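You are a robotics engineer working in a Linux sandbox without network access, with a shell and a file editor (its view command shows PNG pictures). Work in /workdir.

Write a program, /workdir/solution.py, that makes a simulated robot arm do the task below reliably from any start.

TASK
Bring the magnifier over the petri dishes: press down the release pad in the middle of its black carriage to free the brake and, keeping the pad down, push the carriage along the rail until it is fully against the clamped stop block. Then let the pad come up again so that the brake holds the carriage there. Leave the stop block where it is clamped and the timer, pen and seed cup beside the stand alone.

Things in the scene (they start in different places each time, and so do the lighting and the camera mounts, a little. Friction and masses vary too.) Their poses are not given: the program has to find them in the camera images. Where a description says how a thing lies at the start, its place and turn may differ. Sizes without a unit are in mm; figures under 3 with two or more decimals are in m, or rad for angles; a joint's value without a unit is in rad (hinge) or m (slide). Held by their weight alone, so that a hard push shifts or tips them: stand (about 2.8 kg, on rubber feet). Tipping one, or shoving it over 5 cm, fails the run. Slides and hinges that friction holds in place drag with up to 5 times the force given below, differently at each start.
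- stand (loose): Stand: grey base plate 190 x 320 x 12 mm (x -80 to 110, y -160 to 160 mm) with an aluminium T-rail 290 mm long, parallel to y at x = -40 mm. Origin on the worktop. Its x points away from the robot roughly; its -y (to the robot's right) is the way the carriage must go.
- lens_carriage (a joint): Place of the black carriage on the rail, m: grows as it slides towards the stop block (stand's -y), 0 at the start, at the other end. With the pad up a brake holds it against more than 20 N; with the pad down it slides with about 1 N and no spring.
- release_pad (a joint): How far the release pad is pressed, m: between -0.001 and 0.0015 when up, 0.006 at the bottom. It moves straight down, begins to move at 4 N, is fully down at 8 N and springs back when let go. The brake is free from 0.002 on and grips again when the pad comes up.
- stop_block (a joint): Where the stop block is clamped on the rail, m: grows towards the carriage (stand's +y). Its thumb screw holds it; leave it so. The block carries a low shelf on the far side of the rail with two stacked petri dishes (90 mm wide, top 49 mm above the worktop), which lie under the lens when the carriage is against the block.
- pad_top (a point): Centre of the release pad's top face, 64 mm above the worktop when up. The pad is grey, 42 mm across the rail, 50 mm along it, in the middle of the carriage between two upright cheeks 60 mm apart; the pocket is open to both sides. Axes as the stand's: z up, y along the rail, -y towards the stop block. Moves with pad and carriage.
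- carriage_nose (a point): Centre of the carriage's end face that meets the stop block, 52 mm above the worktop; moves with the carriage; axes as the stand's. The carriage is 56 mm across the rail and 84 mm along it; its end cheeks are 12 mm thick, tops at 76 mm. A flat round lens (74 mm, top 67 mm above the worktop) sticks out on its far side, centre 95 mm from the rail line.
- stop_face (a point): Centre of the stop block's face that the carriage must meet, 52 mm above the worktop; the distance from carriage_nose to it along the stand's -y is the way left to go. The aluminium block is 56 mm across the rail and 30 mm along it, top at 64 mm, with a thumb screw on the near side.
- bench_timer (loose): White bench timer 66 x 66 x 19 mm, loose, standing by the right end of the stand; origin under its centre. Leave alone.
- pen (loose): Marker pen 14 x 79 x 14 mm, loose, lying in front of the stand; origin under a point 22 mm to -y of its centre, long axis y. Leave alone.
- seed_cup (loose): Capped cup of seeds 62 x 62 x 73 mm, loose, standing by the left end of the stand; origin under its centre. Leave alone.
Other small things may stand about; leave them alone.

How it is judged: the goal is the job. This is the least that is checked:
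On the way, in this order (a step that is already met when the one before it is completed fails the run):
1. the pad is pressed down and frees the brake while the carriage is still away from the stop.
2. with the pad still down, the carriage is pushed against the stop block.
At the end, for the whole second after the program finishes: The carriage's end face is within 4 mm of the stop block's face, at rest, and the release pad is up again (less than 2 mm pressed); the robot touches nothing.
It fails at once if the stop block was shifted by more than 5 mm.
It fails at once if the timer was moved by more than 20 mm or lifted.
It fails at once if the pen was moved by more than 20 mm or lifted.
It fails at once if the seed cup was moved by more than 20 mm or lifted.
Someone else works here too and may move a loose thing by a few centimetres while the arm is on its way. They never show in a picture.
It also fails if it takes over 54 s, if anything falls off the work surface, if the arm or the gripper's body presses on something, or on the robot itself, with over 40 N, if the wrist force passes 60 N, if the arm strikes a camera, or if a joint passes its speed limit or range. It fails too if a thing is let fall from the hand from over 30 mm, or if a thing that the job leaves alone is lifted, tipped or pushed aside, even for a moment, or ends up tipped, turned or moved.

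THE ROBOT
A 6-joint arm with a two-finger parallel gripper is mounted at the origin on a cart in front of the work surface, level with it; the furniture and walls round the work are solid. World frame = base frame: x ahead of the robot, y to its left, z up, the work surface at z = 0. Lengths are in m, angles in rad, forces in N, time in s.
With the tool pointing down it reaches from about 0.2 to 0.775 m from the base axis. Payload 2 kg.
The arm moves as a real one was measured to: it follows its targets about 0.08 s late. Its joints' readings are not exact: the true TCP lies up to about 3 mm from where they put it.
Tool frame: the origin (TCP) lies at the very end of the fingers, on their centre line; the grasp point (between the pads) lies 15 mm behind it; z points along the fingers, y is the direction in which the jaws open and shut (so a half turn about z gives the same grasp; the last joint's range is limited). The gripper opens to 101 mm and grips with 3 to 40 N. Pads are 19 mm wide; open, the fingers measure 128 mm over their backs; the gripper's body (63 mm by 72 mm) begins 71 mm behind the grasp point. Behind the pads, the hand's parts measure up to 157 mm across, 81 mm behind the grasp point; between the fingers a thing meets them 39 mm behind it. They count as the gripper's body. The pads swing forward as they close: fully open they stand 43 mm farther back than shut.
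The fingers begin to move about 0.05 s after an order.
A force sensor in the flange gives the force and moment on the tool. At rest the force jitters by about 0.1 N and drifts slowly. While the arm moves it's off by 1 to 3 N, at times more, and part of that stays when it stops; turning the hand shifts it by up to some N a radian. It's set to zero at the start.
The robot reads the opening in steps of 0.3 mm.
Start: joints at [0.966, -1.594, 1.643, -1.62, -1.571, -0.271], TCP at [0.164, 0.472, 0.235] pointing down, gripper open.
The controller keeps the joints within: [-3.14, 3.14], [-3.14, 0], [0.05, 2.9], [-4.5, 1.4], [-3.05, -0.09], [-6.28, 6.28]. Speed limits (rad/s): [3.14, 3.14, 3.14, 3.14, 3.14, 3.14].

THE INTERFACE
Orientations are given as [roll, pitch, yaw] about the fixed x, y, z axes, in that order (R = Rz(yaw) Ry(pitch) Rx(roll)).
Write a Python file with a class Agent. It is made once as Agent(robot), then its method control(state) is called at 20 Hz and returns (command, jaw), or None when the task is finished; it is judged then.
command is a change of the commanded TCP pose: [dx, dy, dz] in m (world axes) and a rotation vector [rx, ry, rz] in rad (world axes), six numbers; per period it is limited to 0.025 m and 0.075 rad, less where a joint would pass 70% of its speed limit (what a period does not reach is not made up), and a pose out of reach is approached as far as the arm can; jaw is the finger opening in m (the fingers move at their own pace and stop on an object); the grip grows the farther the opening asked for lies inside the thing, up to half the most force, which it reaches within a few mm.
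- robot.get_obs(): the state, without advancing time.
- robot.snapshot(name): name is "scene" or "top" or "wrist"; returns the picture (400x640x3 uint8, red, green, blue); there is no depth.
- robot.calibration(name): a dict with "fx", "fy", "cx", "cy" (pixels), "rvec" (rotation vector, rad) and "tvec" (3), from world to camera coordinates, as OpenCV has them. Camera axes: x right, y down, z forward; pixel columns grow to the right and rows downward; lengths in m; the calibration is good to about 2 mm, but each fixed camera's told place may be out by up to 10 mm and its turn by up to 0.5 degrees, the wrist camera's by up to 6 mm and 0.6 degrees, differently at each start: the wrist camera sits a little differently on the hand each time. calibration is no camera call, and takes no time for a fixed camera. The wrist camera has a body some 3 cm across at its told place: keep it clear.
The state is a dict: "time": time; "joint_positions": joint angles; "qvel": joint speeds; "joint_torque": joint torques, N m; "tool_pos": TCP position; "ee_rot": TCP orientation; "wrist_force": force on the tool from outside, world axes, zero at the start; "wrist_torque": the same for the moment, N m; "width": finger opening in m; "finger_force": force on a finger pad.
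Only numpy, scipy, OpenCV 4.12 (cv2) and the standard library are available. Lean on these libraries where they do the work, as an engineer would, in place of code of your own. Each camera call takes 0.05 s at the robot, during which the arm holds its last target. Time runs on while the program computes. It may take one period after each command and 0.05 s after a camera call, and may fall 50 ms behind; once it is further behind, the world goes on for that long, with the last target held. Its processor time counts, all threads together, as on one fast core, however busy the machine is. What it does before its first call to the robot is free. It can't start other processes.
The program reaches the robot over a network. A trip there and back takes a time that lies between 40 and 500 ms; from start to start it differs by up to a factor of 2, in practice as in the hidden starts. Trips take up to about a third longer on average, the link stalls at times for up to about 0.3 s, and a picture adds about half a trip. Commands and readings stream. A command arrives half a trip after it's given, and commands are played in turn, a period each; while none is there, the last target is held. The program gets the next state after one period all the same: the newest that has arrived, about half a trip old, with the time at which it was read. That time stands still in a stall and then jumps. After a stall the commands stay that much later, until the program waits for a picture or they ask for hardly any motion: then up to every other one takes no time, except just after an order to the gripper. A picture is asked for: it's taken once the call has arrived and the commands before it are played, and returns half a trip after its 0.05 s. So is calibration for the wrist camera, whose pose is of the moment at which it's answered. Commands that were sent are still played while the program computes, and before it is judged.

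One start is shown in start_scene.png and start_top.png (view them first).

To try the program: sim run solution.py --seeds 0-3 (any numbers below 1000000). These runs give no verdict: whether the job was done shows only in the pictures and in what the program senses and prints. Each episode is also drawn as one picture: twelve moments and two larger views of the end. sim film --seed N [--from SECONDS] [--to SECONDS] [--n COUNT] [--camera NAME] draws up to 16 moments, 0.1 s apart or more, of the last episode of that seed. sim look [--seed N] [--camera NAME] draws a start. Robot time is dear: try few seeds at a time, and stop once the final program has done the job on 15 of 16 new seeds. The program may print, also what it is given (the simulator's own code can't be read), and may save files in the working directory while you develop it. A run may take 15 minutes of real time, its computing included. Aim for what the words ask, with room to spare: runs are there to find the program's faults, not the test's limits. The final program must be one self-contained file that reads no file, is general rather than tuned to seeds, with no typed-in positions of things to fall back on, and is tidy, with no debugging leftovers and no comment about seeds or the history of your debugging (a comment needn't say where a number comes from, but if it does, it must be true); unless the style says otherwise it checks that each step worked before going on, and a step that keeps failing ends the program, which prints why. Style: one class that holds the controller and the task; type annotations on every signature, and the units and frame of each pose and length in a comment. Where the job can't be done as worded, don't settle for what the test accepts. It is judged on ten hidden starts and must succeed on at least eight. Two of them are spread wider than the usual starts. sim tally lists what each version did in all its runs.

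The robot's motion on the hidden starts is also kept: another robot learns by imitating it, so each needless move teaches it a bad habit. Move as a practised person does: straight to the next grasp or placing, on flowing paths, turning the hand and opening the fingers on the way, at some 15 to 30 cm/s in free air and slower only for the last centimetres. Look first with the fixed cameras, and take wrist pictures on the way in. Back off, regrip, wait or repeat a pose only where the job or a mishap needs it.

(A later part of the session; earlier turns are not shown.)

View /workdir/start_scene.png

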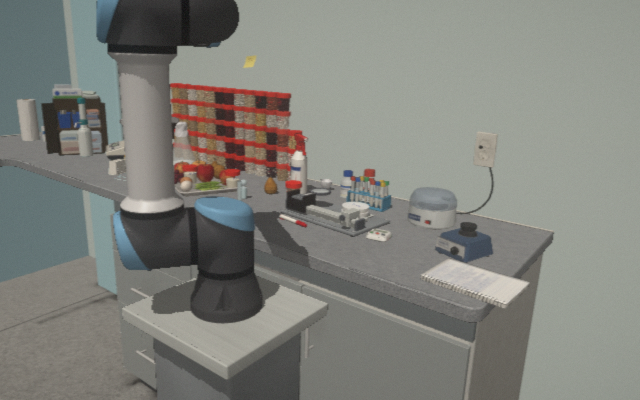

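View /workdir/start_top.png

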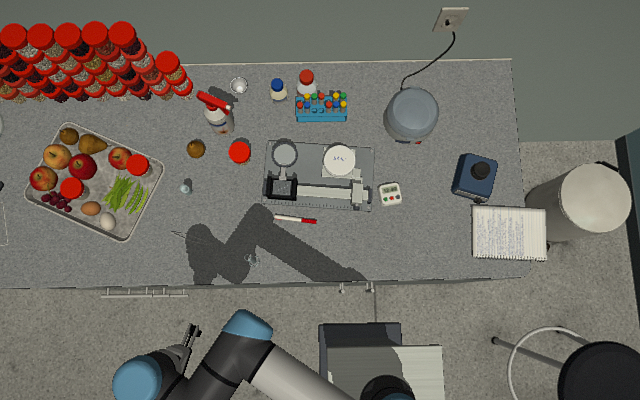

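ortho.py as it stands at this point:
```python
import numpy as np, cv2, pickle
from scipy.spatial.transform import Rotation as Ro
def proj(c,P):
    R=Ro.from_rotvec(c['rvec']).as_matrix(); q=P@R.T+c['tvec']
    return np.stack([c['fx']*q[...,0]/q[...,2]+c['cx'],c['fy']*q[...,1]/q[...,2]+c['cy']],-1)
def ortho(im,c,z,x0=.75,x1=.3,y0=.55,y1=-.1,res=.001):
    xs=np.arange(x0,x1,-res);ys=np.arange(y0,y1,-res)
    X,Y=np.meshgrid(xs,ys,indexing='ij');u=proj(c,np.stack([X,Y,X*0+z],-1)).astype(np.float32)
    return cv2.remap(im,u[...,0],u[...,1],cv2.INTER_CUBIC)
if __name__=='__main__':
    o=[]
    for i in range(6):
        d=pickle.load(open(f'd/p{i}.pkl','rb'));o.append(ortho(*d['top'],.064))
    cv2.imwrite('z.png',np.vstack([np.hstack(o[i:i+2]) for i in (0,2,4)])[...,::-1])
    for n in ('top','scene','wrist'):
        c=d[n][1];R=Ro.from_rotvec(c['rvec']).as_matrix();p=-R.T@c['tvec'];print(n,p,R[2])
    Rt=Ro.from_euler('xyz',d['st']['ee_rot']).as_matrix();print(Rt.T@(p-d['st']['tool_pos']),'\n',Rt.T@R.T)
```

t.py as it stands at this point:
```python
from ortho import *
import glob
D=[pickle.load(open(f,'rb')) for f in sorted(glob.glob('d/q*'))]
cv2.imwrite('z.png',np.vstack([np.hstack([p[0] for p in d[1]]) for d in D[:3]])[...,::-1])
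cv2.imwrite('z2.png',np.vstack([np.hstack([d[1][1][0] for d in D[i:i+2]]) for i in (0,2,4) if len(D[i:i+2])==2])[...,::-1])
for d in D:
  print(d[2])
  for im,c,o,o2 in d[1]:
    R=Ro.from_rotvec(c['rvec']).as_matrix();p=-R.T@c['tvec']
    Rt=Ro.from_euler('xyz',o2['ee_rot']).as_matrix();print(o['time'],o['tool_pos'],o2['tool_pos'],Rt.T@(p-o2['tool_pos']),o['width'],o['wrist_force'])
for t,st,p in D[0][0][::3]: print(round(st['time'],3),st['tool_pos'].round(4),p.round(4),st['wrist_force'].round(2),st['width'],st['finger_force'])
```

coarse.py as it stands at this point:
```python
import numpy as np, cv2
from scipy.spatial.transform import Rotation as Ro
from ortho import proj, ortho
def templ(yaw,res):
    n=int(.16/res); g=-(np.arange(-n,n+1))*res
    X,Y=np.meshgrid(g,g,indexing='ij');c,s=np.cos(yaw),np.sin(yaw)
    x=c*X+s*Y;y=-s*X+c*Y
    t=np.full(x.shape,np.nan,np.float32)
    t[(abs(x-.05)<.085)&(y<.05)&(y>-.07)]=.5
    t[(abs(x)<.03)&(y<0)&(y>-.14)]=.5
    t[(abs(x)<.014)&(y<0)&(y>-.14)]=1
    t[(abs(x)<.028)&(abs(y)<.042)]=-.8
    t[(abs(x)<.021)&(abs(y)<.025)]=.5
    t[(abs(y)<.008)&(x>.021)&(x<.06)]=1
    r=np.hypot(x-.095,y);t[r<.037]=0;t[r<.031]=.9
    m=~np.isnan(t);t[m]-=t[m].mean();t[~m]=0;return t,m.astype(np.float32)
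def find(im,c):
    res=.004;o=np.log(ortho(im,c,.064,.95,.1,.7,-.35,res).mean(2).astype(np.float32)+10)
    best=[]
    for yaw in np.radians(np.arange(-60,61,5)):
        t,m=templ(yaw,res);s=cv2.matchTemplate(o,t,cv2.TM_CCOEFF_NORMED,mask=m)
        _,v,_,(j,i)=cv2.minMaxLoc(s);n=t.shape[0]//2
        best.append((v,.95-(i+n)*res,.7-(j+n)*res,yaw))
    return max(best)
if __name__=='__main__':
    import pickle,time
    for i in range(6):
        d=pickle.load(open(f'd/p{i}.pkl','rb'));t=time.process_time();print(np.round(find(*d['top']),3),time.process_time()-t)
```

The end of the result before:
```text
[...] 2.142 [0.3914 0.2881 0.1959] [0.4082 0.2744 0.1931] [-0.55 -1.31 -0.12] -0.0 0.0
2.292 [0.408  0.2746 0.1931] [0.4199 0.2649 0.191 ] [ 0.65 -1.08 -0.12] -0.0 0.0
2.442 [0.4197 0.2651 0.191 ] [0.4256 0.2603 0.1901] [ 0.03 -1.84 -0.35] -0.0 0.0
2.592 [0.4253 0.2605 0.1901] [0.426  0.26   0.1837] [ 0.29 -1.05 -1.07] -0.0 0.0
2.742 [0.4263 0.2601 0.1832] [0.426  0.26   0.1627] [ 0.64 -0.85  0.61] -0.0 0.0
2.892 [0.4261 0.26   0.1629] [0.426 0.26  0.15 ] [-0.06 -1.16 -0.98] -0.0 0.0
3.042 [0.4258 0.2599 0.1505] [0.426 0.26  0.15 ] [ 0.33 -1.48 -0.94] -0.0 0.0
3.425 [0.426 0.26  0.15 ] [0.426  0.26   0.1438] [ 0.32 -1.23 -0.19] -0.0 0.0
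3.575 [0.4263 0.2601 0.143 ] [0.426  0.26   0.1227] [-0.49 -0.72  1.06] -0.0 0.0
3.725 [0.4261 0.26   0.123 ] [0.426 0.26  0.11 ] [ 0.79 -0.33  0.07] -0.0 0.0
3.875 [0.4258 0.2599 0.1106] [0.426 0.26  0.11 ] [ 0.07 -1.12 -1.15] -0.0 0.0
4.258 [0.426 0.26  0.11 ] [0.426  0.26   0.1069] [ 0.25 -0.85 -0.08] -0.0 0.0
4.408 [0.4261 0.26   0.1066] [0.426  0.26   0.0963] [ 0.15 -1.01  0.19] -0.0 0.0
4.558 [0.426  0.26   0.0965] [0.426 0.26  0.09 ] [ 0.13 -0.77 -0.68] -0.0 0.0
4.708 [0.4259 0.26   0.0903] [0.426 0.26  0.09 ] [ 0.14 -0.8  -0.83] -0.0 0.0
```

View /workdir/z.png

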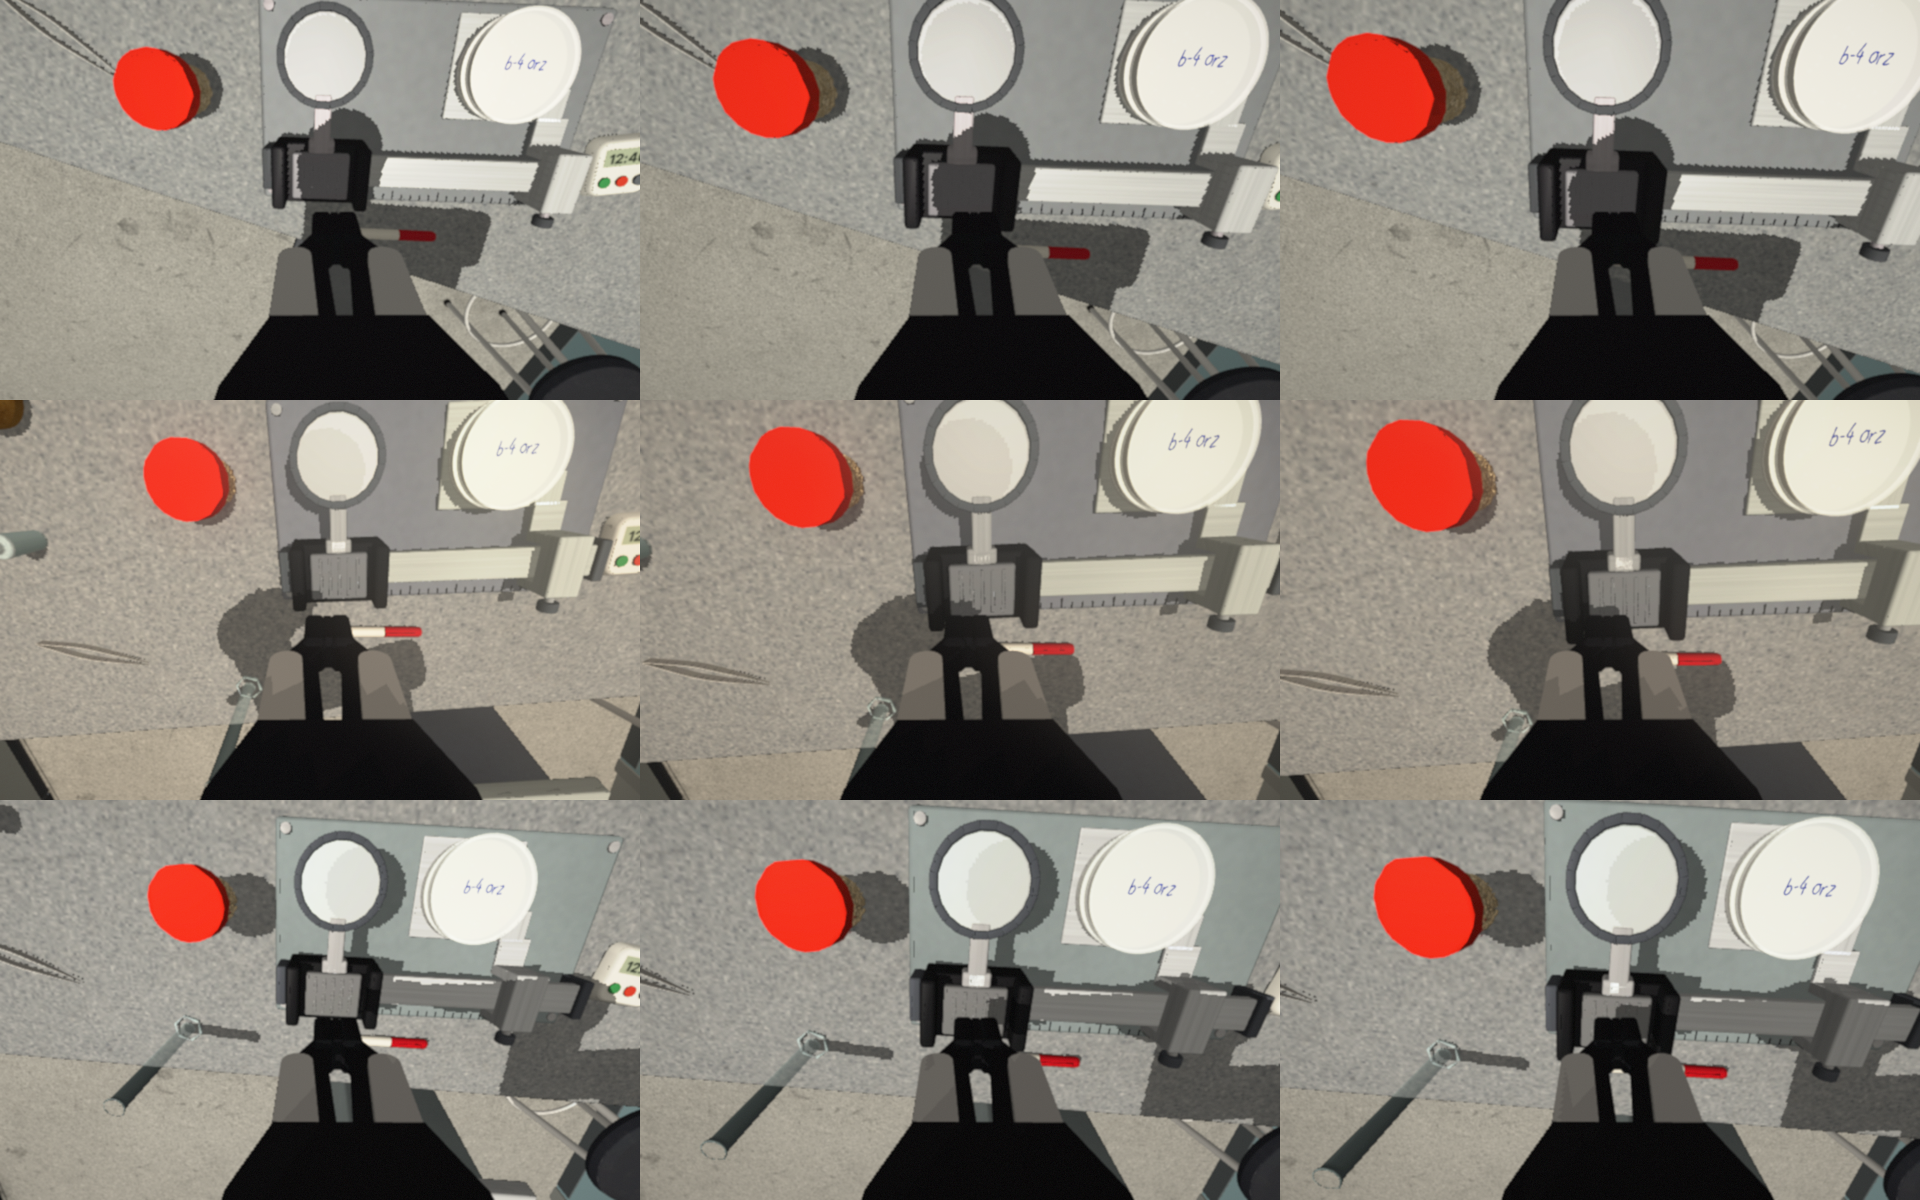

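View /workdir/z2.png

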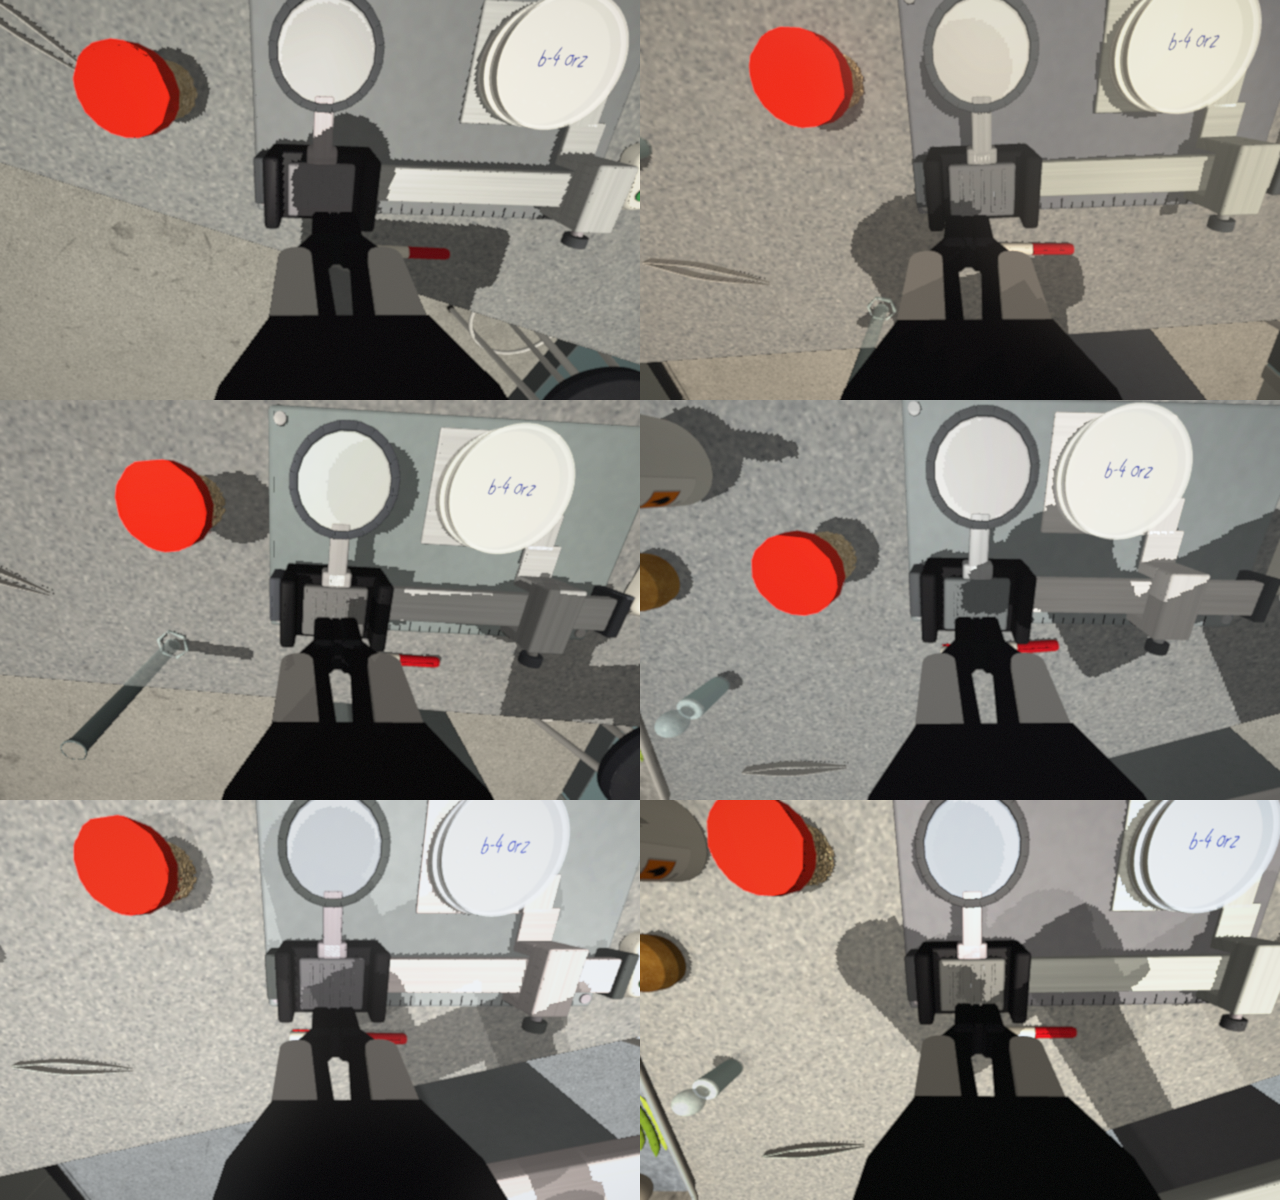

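```bash
cd /workdir; cat > t.py <<'E'
from ortho import *
import glob
D=[pickle.load(open(f,'rb')) for f in sorted(glob.glob('d/q*'))]
cv2.imwrite('z.png',cv2.resize(np.vstack([D[1][1][0][0][0:230,240:640],D[4][1][0][0][0:230,240:640]]),None,fx=4,fy=4,interpolation=cv2.INTER_CUBIC)[...,::-1])
E
python3 t.py
```

View /workdir/z.png

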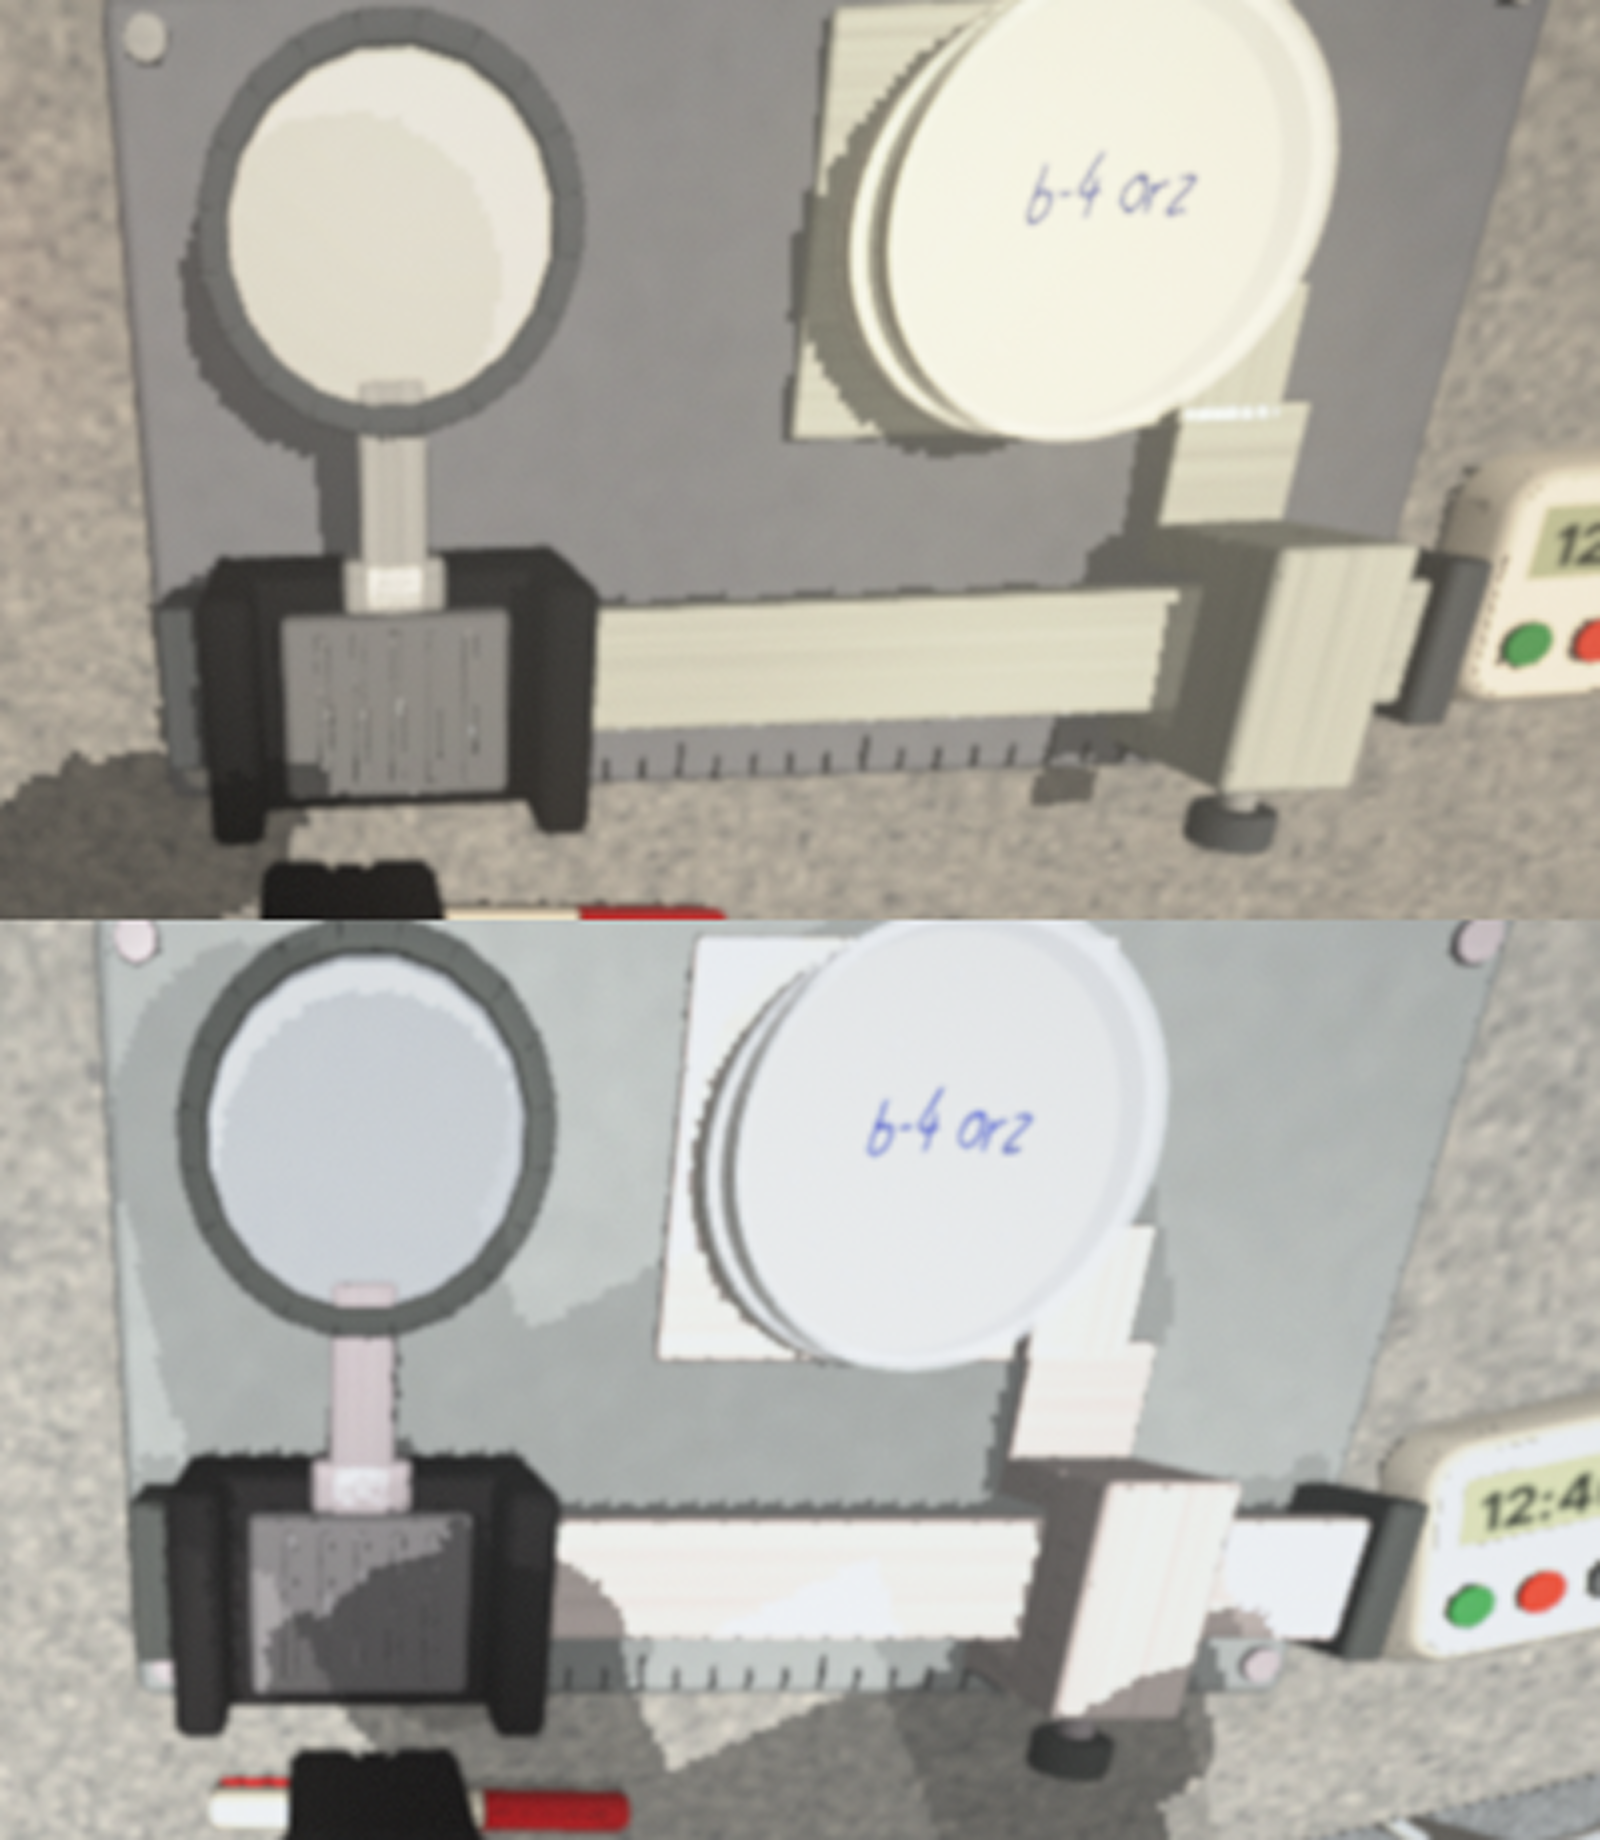

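```bash
cd /workdir; cat > fit.py <<'E'
from ortho import *
from scipy.optimize import least_squares
import glob
def line(a,b,n,z,sgn,stop,k):
    p=np.linspace(a,b,k);return np.c_[p,np.full(k,z),np.tile(np.array(n)*sgn,(k,1)),np.full(k,stop)]
def arc(c,r,z,a0,a1,sgn,stop,k):
    a=np.radians(np.linspace(a0,a1,k));n=np.c_[np.cos(a),np.sin(a)]
    return np.c_[c+r*n,np.full(k,z),sgn*n,np.full(k,stop)]
def model(g):
    rin,rw,rz,dx,dy,dr,rout=g
    return np.vstack([arc([.095,0],rin,.067,-155,155,1,0,32),arc([.095,0],rout,.067,-155,155,-1,0,24),
      line([-.017,.025],[.017,.025],[0,1],.064,1,0,10),line([-.017,-.025],[.017,-.025],[0,-1],.064,1,0,10),
      line([.021,.014],[.021,.022],[1,0],.064,1,0,3),line([.021,-.014],[.021,-.022],[1,0],.064,1,0,3),line([-.021,-.02],[-.021,.02],[-1,0],.064,1,0,8),
      line([rw,-.06],[rw,-.13],[1,0],rz,1,0,14),line([-rw,-.06],[-rw,-.13],[-1,0],rz,1,0,14),
      arc([dx,dy],dr,.049,-200,20,1,1,30),
      line([-.024,-.042],[.024,-.042],[0,1],.064,1,1,12),line([.028,-.046],[.028,-.068],[1,0],.064,1,1,6),line([-.028,-.046],[-.028,-.068],[-1,0],.064,1,1,6)])
def world(M,q,off=0):
    P=M[:,:3].copy();P[:,:2]+=off*M[:,3:5];P[:,1]-=M[:,5]*q[4]
    return (P-[0,0,.064])@Ro.from_euler('xyz',[q[5],q[6],q[3]]).as_matrix().T+[q[0],q[1],.064+q[2]]
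def match(L,c,M,q,w):
    t=np.arange(-w,w+1e-6,.0004);u0=proj(c,world(M,q));n=proj(c,world(M,q,.001))-u0
    U=(u0[:,None]+n[:,None]*t[None,:,None]/.001).astype(np.float32)
    v=cv2.remap(L,U[...,0],U[...,1],cv2.INTER_LINEAR,borderMode=cv2.BORDER_REPLICATE)
    g=v[:,:-4]-v[:,4:];k=g.argmax(1);i=np.arange(len(M))
    Mt=M.copy();Mt[:,3],Mt[:,4]=-M[:,4],M[:,3];tg=proj(c,world(Mt,q,.001))-u0;nn=np.c_[tg[:,1],-tg[:,0]];nn/=np.linalg.norm(nn,axis=1)[:,None]
    return U[i,k+2],nn,(g[i,k]>.05)&(U[i,k+2,1]>2)&(U[i,k+2,0]<637)
def res(q,c,M,m):
    return np.r_[((proj(c,world(M,q))-m[0])*m[1]).sum(1)*m[2],q[2]/.004,q[5]/.008,q[6]/.008]
g=np.array([.031,.015,.04,.095,0,.045,.037]);M=model(g)
D=[pickle.load(open(f,'rb')) for f in sorted(glob.glob('d/q*'))]
from coarse import templ
V=[]
for d in D:
  for im,c,*_ in d[1]:
    L=cv2.GaussianBlur(np.sqrt(im.mean(2).astype(np.float32))/4,(0,0),.7)
    _,x,y,yaw=d[2];best=[]
    o=np.log(ortho(im,c,.064,x+.19,x-.19,y+.19,y-.19,.002).mean(2).astype(np.float32)+10)
    for a in yaw+np.radians(np.arange(-6,7,2)):
        t,m=templ(a,.002);_,v,_,(j,i)=cv2.minMaxLoc(cv2.matchTemplate(o,t,cv2.TM_CCOEFF_NORMED,mask=m));n=len(t)//2
        best.append((v,x+.19-(i+n)*.002,y+.19-(j+n)*.002,a))
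    v,x,y,yaw=max(best);q=np.array([x,y,0,yaw,.1,0,0]);A=M[M[:,5]==0];B=M[M[:,5]==1]
    for w in (.005,.003): q=least_squares(res,q,args=(c,A,match(L,c,A,q,w)),loss='cauchy',x_scale=.01).x
    sc=[]
    for s in np.arange(.03,.22,.001):
        q[4]=s;f=lambda o:cv2.remap(L,*proj(c,world(B,q,o)).astype(np.float32).T[:,None].copy(),cv2.INTER_LINEAR,borderMode=cv2.BORDER_REPLICATE)
        sc.append((np.clip(f(-.0015)-f(.0015),-.3,.3).mean(),s))
    q[4]=max(sc)[1]
    for w in (.004,.003): m=match(L,c,M,q,w);q=least_squares(res,q,args=(c,M,m),loss='cauchy',x_scale=.01).x
    V.append([im,L,c,q,m]);print(round(v,2),np.round(max(sc)[0],2),q.round(4),np.round(d[2][1:],3))
for it in range(3):
    f=lambda z:np.concatenate([res(z[7+7*i:14+7*i],v[2],model(z[:7]),v[4]) for i,v in enumerate(V)])
    z=least_squares(f,np.r_[g,np.concatenate([v[3] for v in V])],loss='cauchy',x_scale=.01,max_nfev=12).x;g=z[:7];print(g.round(4));M=model(g)
    for i,v in enumerate(V): v[3]=z[7+7*i:14+7*i];v[4]=match(v[1],v[2],M,v[3],.003)
O=[]
for im,L,c,q,m in V:
    print(q.round(4),(abs(res(q,c,M,m)[:-3])[m[2]]<1).sum()/len(M))
    im=cv2.resize(im,None,fx=2,fy=2)
    for u in proj(c,world(M,q)): cv2.circle(im,tuple((u*2+.5).round().astype(int).tolist()),2,(255,0,255),-1)
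    O.append(im[:500,480:])
cv2.imwrite('z.png',np.vstack([np.hstack([O[i],O[i+3]]) for i in (1,7,13)])[...,::-1])
E
python3 fit.py
```

View /workdir/z.png

```text
0.67 0.29 [ 0.4301  0.2692  0.0016  0.3106  0.1662  0.0048 -0.0085] [0.426 0.26  0.349]
0.53 0.25 [ 4.303e-01  2.691e-01  1.300e-03  3.113e-01  1.657e-01  3.000e-04
 -8.500e-03] [0.426 0.26  0.349]
0.47 0.2 [ 0.4304  0.269   0.0018  0.3117  0.1658  0.0031 -0.0048] [0.426 0.26  0.349]
0.72 0.25 [ 0.5441  0.242   0.0006 -0.0512  0.148   0.0024 -0.0085] [ 0.538  0.252 -0.087]
0.55 0.11 [ 0.5398  0.2441  0.0126 -0.0511  0.1379 -0.0026 -0.014 ] [ 0.538  0.252 -0.087]
0.5 0.06 [ 0.5285  0.2429  0.0012 -0.0773  0.1465 -0.0032  0.022 ] [ 0.538  0.252 -0.087]
0.66 0.28 [ 4.673e-01  1.952e-01  1.000e-04  3.300e-02  1.234e-01  1.800e-03
 -9.100e-03] [0.478 0.2   0.087]
0.63 0.29 [ 0.4672  0.1955 -0.0007  0.0333  0.1238 -0.0013 -0.0096] [0.478 0.2   0.087]
0.61 0.29 [ 0.4672  0.1956 -0.0006  0.0325  0.1237 -0.0016 -0.0085] [0.478 0.2   0.087]
0.63 0.22 [ 0.6088  0.2491  0.0021 -0.3722  0.1049  0.0049 -0.0039] [ 0.614  0.252 -0.349]
0.6 0.22 [ 0.6088  0.2488  0.0021 -0.3728  0.1049  0.0049 -0.0041] [ 0.614  0.252 -0.349]
0.53 0.18 [ 0.6086  0.2485  0.0019 -0.3706  0.1041 -0.0014 -0.0054] [ 0.614  0.252 -0.349]
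0.58 0.24 [ 0.4953  0.236  -0.0061 -0.2626  0.1223 -0.0007 -0.0123] [ 0.486  0.24  -0.262]
0.43 0.22 [ 0.4954  0.2359 -0.0062 -0.2632  0.1224 -0.0019 -0.0103] [ 0.486  0.24  -0.262]
0.38 0.07 [ 0.482   0.2385  0.0025 -0.1744  0.1154  0.0078  0.0013] [ 0.486  0.24  -0.262]
0.56 0.24 [ 0.5943  0.2621 -0.0027 -0.4212  0.1699  0.0019 -0.0124] [ 0.586  0.268 -0.436]
0.48 0.22 [ 0.5944  0.2622 -0.0025 -0.4214  0.1696  0.0013 -0.0116] [ 0.586  0.268 -0.436]
0.43 0.12 [ 5.944e-01  2.621e-01 -2.400e-03 -4.208e-01  1.692e-01  3.000e-04
 -4.400e-03] [ 0.586  0.268 -0.436]
[ 0.031   0.0149  0.0401  0.0951 -0.001   0.0449  0.0374]
[ 0.031   0.0149  0.04    0.0951 -0.001   0.0449  0.0374]
[ 0.031   0.0149  0.04    0.0951 -0.001   0.0448  0.0374]
[ 0.4303  0.2692  0.0014  0.311   0.1655  0.0005 -0.001 ] 0.9244186046511628
[ 0.4305  0.2691  0.0012  0.3112  0.1653 -0.0021 -0.0014] 0.8081395348837209
[0.4305 0.2691 0.0016 0.3111 0.1658 0.0022 0.0025] 0.686046511627907
[ 5.442e-01  2.420e-01  5.000e-04 -5.060e-02  1.478e-01  8.000e-04
 -1.700e-03] 0.9069767441860465
[ 0.5404  0.2425  0.0071 -0.03    0.1305 -0.0742 -0.0137] 0.23837209302325582
[ 0.5284  0.243   0.0013 -0.0743  0.1467 -0.0044  0.0467] 0.19186046511627908
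[ 4.672e-01  1.950e-01 -1.000e-04  3.440e-02  1.227e-01 -2.500e-03
 -2.200e-03] 0.9127906976744186
[ 0.4673  0.1953 -0.0009  0.0343  0.1229 -0.0062 -0.0027] 0.8430232558139535
[ 0.4673  0.1954 -0.0009  0.0341  0.1227 -0.0079 -0.0023] 0.8372093023255814
[ 0.6087  0.2489  0.0018 -0.371   0.1042 -0.0007  0.0025] 0.8488372093023255
[ 6.087e-01  2.487e-01  2.000e-03 -3.713e-01  1.042e-01  1.000e-04
  1.900e-03] 0.8023255813953488
[ 0.6087  0.2484  0.0018 -0.3709  0.104  -0.0024  0.0015] 0.7732558139534884
[ 0.4954  0.2359 -0.0063 -0.2627  0.1223 -0.001  -0.0022] 0.8953488372093024
[ 0.4954  0.2358 -0.0065 -0.2631  0.1226 -0.0015 -0.0025] 0.8023255813953488
[ 4.835e-01  2.385e-01  1.000e-04 -1.817e-01  1.173e-01  1.700e-03
 -4.500e-03] 0.1511627906976744
[ 0.5943  0.262  -0.0028 -0.4211  0.1697  0.0008 -0.0048] 0.8488372093023255
[ 0.5945  0.2622 -0.0027 -0.4213  0.1697  0.0011 -0.0027] 0.7267441860465116
[ 5.944e-01  2.621e-01 -2.700e-03 -4.208e-01  1.694e-01  4.000e-04
  9.000e-04] 0.622093023255814
```

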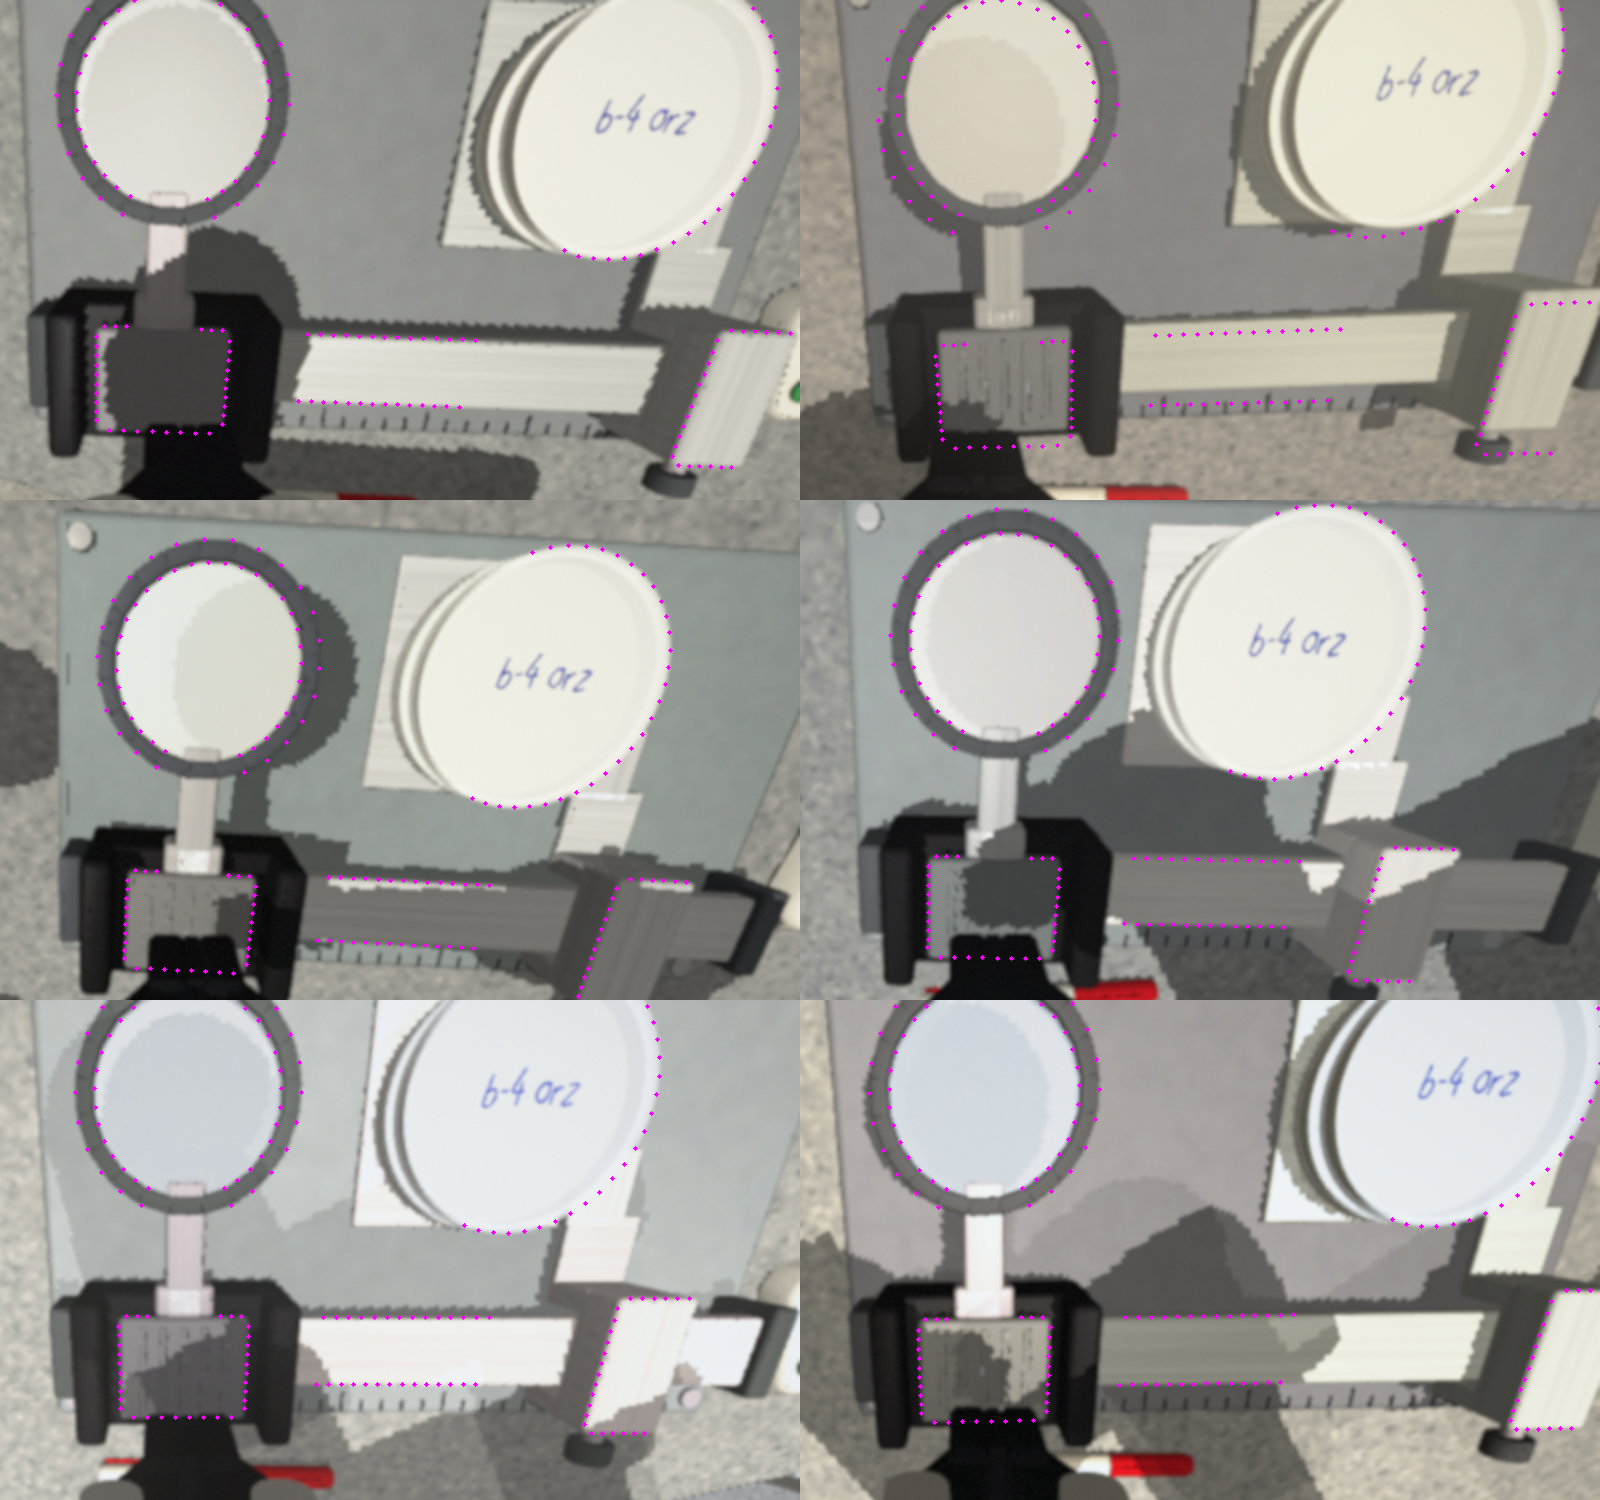

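```bash
cd /workdir; cat > solution.py <<'E'
"""Press the carriage's release pad, slide the carriage against the stop block, let go.

Units are m, rad, N and s. "World" is the robot's base frame. The "carriage frame" has
the stand's axes (z up, -y towards the stop) and its origin on the worktop under the
centre of the pad.
"""
from collections.abc import Generator
from typing import Any, NamedTuple

import cv2
import numpy as np
from scipy.optimize import least_squares
from scipy.spatial.transform import Rotation

Array = np.ndarray
Command = tuple[Array, float]  # TCP step (m and rad, world axes), jaw opening (m)
Steps = Generator[Command, None, Any]

PERIOD = 0.05  # s

# The stand; m, carriage frame.
PAD_Z, PAD_HALF_X, PAD_HALF_Y = 0.064, 0.021, 0.025
CHEEK_Z = 0.076
NOSE_Y = -0.042
LENS_X, LENS_Z, LENS_BORE, LENS_RADIUS = 0.095, 0.067, 0.031, 0.037
RAIL_Z, RAIL_HALF_X = 0.040, 0.015
DISH_Y, DISH_Z, DISH_RADIUS = -0.001, 0.049, 0.045  # with the carriage at the stop
STOP_Z, STOP_HALF_X = 0.064, 0.028

# Where the carriage is sought; m, world.
SEARCH_X, SEARCH_Y = (0.20, 0.90), (-0.35, 0.65)
MIN_SUPPORT = 0.5  # share of the model's visible edges that a picture must confirm


class Sighting(NamedTuple):
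    """The carriage as one picture shows it."""

    xy: Array  # centre of the pad; m, world
    yaw: float  # turn of the stand about world z; rad
    gap: float  # carriage nose to stop face; m
    support: float  # share of the visible model edges found in the picture


class Camera(NamedTuple):
    """A picture and where it was taken from."""

    grey: Array  # square root of the brightness, which evens out the shadows
    lens: dict[str, Any]  # fx, fy, cx, cy; pixels
    pose: Array  # 4 x 4, world to camera; m


class Agent:
    """Finds the carriage, and moves it to the stop with the shut fingertips."""

    def __init__(self, robot: Any) -> None:
        self.robot = robot
        self.edges = self.edge_model()

    # ------------------------------------------------------------------ vision

    @staticmethod
    def edge_model() -> Array:
        """Edge points, one a row: x, y, z (m, carriage frame, gap zero), the x and y of
        the normal from bright to dark, and 1 if the point belongs to the stop block."""

        def line(a: tuple, b: tuple, z: float, normal: tuple, count: int, stop: int = 0) -> Array:
            return np.c_[np.linspace(a, b, count), np.tile([z, *normal, stop], (count, 1))]

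        def arc(y: float, z: float, radius: float, degrees: tuple, sign: int, count: int,
                stop: int = 0) -> Array:
            angle = np.radians(np.linspace(*degrees, count))
            out = np.c_[np.cos(angle), np.sin(angle)]
            return np.c_[[LENS_X, y] + radius * out, [z] * count, sign * out, [stop] * count]

        parts = [
            arc(0, LENS_Z, LENS_BORE, (-155, 155), 1, 32),
            arc(0, LENS_Z, LENS_RADIUS, (-155, 155), -1, 20),
            line((-PAD_HALF_X, -0.02), (-PAD_HALF_X, 0.02), PAD_Z, (-1, 0), 6),
            arc(DISH_Y, DISH_Z, DISH_RADIUS, (-200, 20), 1, 30, stop=1),
            line((-0.024, NOSE_Y), (0.024, NOSE_Y), STOP_Z, (0, 1), 14, stop=1),
        ]
        for s in (-1, 1):
            parts += [
                line((-0.017, s * PAD_HALF_Y), (0.017, s * PAD_HALF_Y), PAD_Z, (0, s), 10),
                line((PAD_HALF_X, s * 0.014), (PAD_HALF_X, s * 0.022), PAD_Z, (1, 0), 3),
                line((s * RAIL_HALF_X, -0.06), (s * RAIL_HALF_X, -0.12), RAIL_Z, (s, 0), 12),
                line((s * STOP_HALF_X, NOSE_Y - 0.004), (s * STOP_HALF_X, NOSE_Y - 0.026),
                     STOP_Z, (s, 0), 6, stop=1),
            ]
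        return np.vstack(parts)

    @staticmethod
    def place(edges: Array, fit: Array, offset: float = 0.0) -> Array:
        """World points (m) of the edges, `offset` m along their normals, for each fit.

        A fit is x, y (m, world), yaw (rad), gap (m), then a height (m), roll and pitch
        (rad) that take up the camera's mounting error.
        """
        fit = np.atleast_2d(fit)
        local = np.tile(edges[:, :3] - [0, 0, PAD_Z], (len(fit), 1, 1))
        local[..., :2] += offset * edges[:, 3:5]
        local[..., 1] -= fit[:, 3:4] * edges[:, 5]
        turn = Rotation.from_euler("xyz", fit[:, [5, 6, 2]]).as_matrix()
        return local @ turn.transpose(0, 2, 1) + fit[:, None, [0, 1, 4]] + [0, 0, PAD_Z]

    @staticmethod
    def project(cam: Camera, points: Array) -> Array:
        """Pixels of world points (m)."""
        p = points @ cam.pose[:3, :3].T + cam.pose[:3, 3]
        k = cam.lens
        return p[..., :2] / p[..., 2:] * [k["fx"], k["fy"]] + [k["cx"], k["cy"]]

    @staticmethod
    def sample(cam: Camera, pixels: Array) -> Array:
        """Grey values at a 2-D array of pixels; NaN outside the picture."""
        return cv2.remap(cam.grey, pixels.astype(np.float32), None, cv2.INTER_LINEAR,
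                         borderMode=cv2.BORDER_CONSTANT, borderValue=float("nan"))

    def score(self, cam: Camera, edges: Array, fits: Array) -> Array:
        """Mean contrast across the edges for each fit, capped so that no edge dominates."""
        bright, dark = (self.sample(cam, self.project(cam, self.place(edges, fits, offset)))
                        for offset in (-0.0025, 0.0025))
        return np.clip(np.nan_to_num(bright - dark), -0.3, 0.3).mean(axis=1)

    def lens_candidates(self, cam: Camera, low: Array, high: Array) -> Array:
        """The likeliest centres of the lens's dark ring between two corners (m, world xy)."""
        cell, count = 0.0025, 5  # m; number of candidates
        grid = np.stack(np.meshgrid(*(np.arange(a, b, cell) for a, b in zip(low, high)),
                                    [LENS_Z], indexing="ij"), axis=-1)[:, :, 0]
        plan = self.sample(cam, self.project(cam, grid))
        slope = np.nan_to_num(np.gradient(plan))
        slope /= np.hypot(*slope) + 0.05
        offsets = np.mgrid[-17:18, -17:18] * cell
        radius = np.hypot(*offsets) + 1e-9
        ring = (0.5 * np.exp(-((radius - LENS_RADIUS) / cell) ** 2)
                - np.exp(-((radius - LENS_BORE) / cell) ** 2))
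        votes = sum(cv2.filter2D(s, -1, ring * o / radius, borderType=cv2.BORDER_CONSTANT)
                    for s, o in zip(slope, offsets))
        peaks = votes == cv2.dilate(votes, np.ones((9, 9), np.uint8))
        return grid[peaks][np.argsort(-votes[peaks])[:count], :2]

    def refine(self, cam: Camera, edges: Array, fit: Array, reach: float) -> tuple[Array, float]:
        """Fit the edges to the steepest contrast within `reach` m; also gives the support."""
        cell = 0.0004  # m
        pixels = self.project(cam, self.place(edges, fit))[0]
        across = (self.project(cam, self.place(edges, fit, cell))[0] - pixels)
        turned = np.c_[edges[:, :3], -edges[:, 4], edges[:, 3], edges[:, 5]]
        along = self.project(cam, self.place(turned, fit, cell))[0] - pixels
        normal = along[:, ::-1] * [1, -1] / np.linalg.norm(along, axis=1, keepdims=True)
        half = round(reach / cell) + 2
        rays = pixels[:, None] + across[:, None] * np.arange(-half, half + 1)[:, None]
        values = self.sample(cam, rays)
        visible = np.isfinite(values).all(axis=1)
        contrast = np.nan_to_num(values[:, :-4] - values[:, 4:])
        found = rays[np.arange(len(rays)), contrast.argmax(axis=1) + 2]
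        valid = visible & (contrast.max(axis=1) > 0.04)

        def misfit(q: Array) -> Array:
            error = ((self.project(cam, self.place(edges, q))[0] - found) * normal).sum(axis=1)
            return np.r_[error[valid], (q[3] - fit[3]) / 0.05, q[4:] / [0.004, 0.008, 0.008]]

        result = least_squares(misfit, fit, loss="cauchy", x_scale=0.01, ftol=1e-3, max_nfev=10)
        inliers = np.count_nonzero(np.abs(result.fun[:-4]) < 1.0)
        return result.x, inliers / max(visible.sum(), len(edges) / 2)

    def locate(self, cam: Camera, low: Array, high: Array) -> Sighting:
        """Find the carriage and the stop, with the lens between two corners (m, world xy)."""
        carriage, stop = (self.edges[self.edges[:, 5] == k] for k in (0, 1))
        yaws = np.radians(np.arange(-80, 81, 1.5))
        centres = self.lens_candidates(cam, low, high)
        fits = np.zeros((len(centres), len(yaws), 7))
        fits[..., :2] = centres[:, None] - LENS_X * np.c_[np.cos(yaws), np.sin(yaws)]
        fits[..., 2] = yaws
        fits = fits.reshape(-1, 7)
        fit = fits[self.score(cam, carriage, fits).argmax()]
        fit, _ = self.refine(cam, carriage, fit, 0.005)
        gaps = np.arange(-0.004, 0.22, 0.001)
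        fits = np.tile(fit, (len(gaps), 1))
        fits[:, 3] = gaps
        fit = fits[self.score(cam, stop, fits).argmax()]
        for reach in (0.004, 0.002):
            fit, support = self.refine(cam, self.edges, fit, reach)
        return Sighting(fit[:2], fit[2], fit[3], support)

    @staticmethod
    def matrix(rotation: Rotation, position: Array) -> Array:
        """4 x 4 pose from a rotation and a position (m)."""
        return np.block([[rotation.as_matrix(), np.reshape(position, (3, 1))], [0, 0, 0, 1]])

    @staticmethod
    def to_grey(picture: Array) -> Array:
        grey = cv2.cvtColor(picture, cv2.COLOR_RGB2GRAY).astype(np.float32)
        return cv2.GaussianBlur(np.sqrt(grey) / 4, (0, 0), 0.7)
E
cat > off.py <<'E'
from solution import *
import pickle,glob,time
A=Agent(None)
def cam(im,c): return Camera(A.to_grey(im),c,A.matrix(Rotation.from_rotvec(c['rvec']),c['tvec']))
if __name__=='__main__':
  for f in sorted(glob.glob('d/p*')):
    t=time.process_time();d=pickle.load(open(f,'rb'));print(A.locate(cam(*d['top']),np.array([.2,-.35]),np.array([.9,.65])),time.process_time()-t)
  for f in sorted(glob.glob('d/q*')):
    for im,c,o,_ in pickle.load(open(f,'rb'))[1]:
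        t=time.process_time();s=A.locate(cam(im,c),o['tool_pos'][:2]-.2,o['tool_pos'][:2]+.2);print(np.r_[s].round(4),round(time.process_time()-t,3))
E
python3 off.py
```

```text
Sighting(xy=array([0.53890086, 0.25189548]), yaw=np.float64(-0.04424754511365794), gap=np.float64(0.14608374592549592), support=np.float64(0.975609756097561)) 0.04747087999999988
Sighting(xy=array([0.48070982, 0.20167307]), yaw=np.float64(0.045117153993695175), gap=np.float64(0.12259093968730174), support=np.float64(0.9573170731707317)) 0.041790349999999865
Sighting(xy=array([0.43055064, 0.26341552]), yaw=np.float64(0.31973115707839816), gap=np.float64(0.166243677080048), support=np.float64(0.975609756097561)) 0.04046010999999994
Sighting(xy=array([0.61873471, 0.25039318]), yaw=np.float64(-0.37216786981388805), gap=np.float64(0.10507752115469951), support=np.float64(0.9146341463414634)) 0.04403380000000001
Sighting(xy=array([0.48877331, 0.24060415]), yaw=np.float64(-0.2673159374976314), gap=np.float64(0.12159533933767985), support=np.float64(0.9695121951219512)) 0.04092129999999994
Sighting(xy=array([0.59151086, 0.26607685]), yaw=np.float64(-0.41573657527010066), gap=np.float64(0.16843789809750115), support=np.float64(0.9573170731707317)) 0.03691196000000008
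[0.4302 0.2692 0.3112 0.166  0.963 ] 0.029
[0.4304 0.269  0.3123 0.1652 0.9167] 0.03
[0.4304 0.269  0.3127 0.1653 0.8889] 0.03
[ 0.5443  0.242  -0.0505  0.1476  0.9608] 0.032
[ 0.5444  0.2419 -0.0505  0.1473  0.9504] 0.031
[ 0.5443  0.2418 -0.0495  0.1469  0.904 ] 0.03
[0.4673 0.1952 0.0346 0.1228 0.8841] 0.028
[0.4674 0.1954 0.0344 0.123  0.8537] 0.031
[0.4673 0.1955 0.0342 0.1229 0.8171] 0.029
[ 0.6088  0.2489 -0.371   0.1042  0.8598] 0.029
[ 0.6088  0.2487 -0.3712  0.1041  0.8302] 0.03
[ 0.6087  0.2484 -0.3704  0.1039  0.8105] 0.033
[ 0.4955  0.2359 -0.2619  0.1221  0.9613] 0.028
[ 0.4955  0.2359 -0.2625  0.1223  0.9214] 0.029
[ 0.4955  0.2357 -0.2618  0.1221  0.9124] 0.03
[ 0.5943  0.262  -0.4207  0.1694  0.9276] 0.028
[ 0.5944  0.2621 -0.4202  0.1691  0.9008] 0.027
[ 0.5944  0.2621 -0.4198  0.1691  0.886 ] 0.028
```

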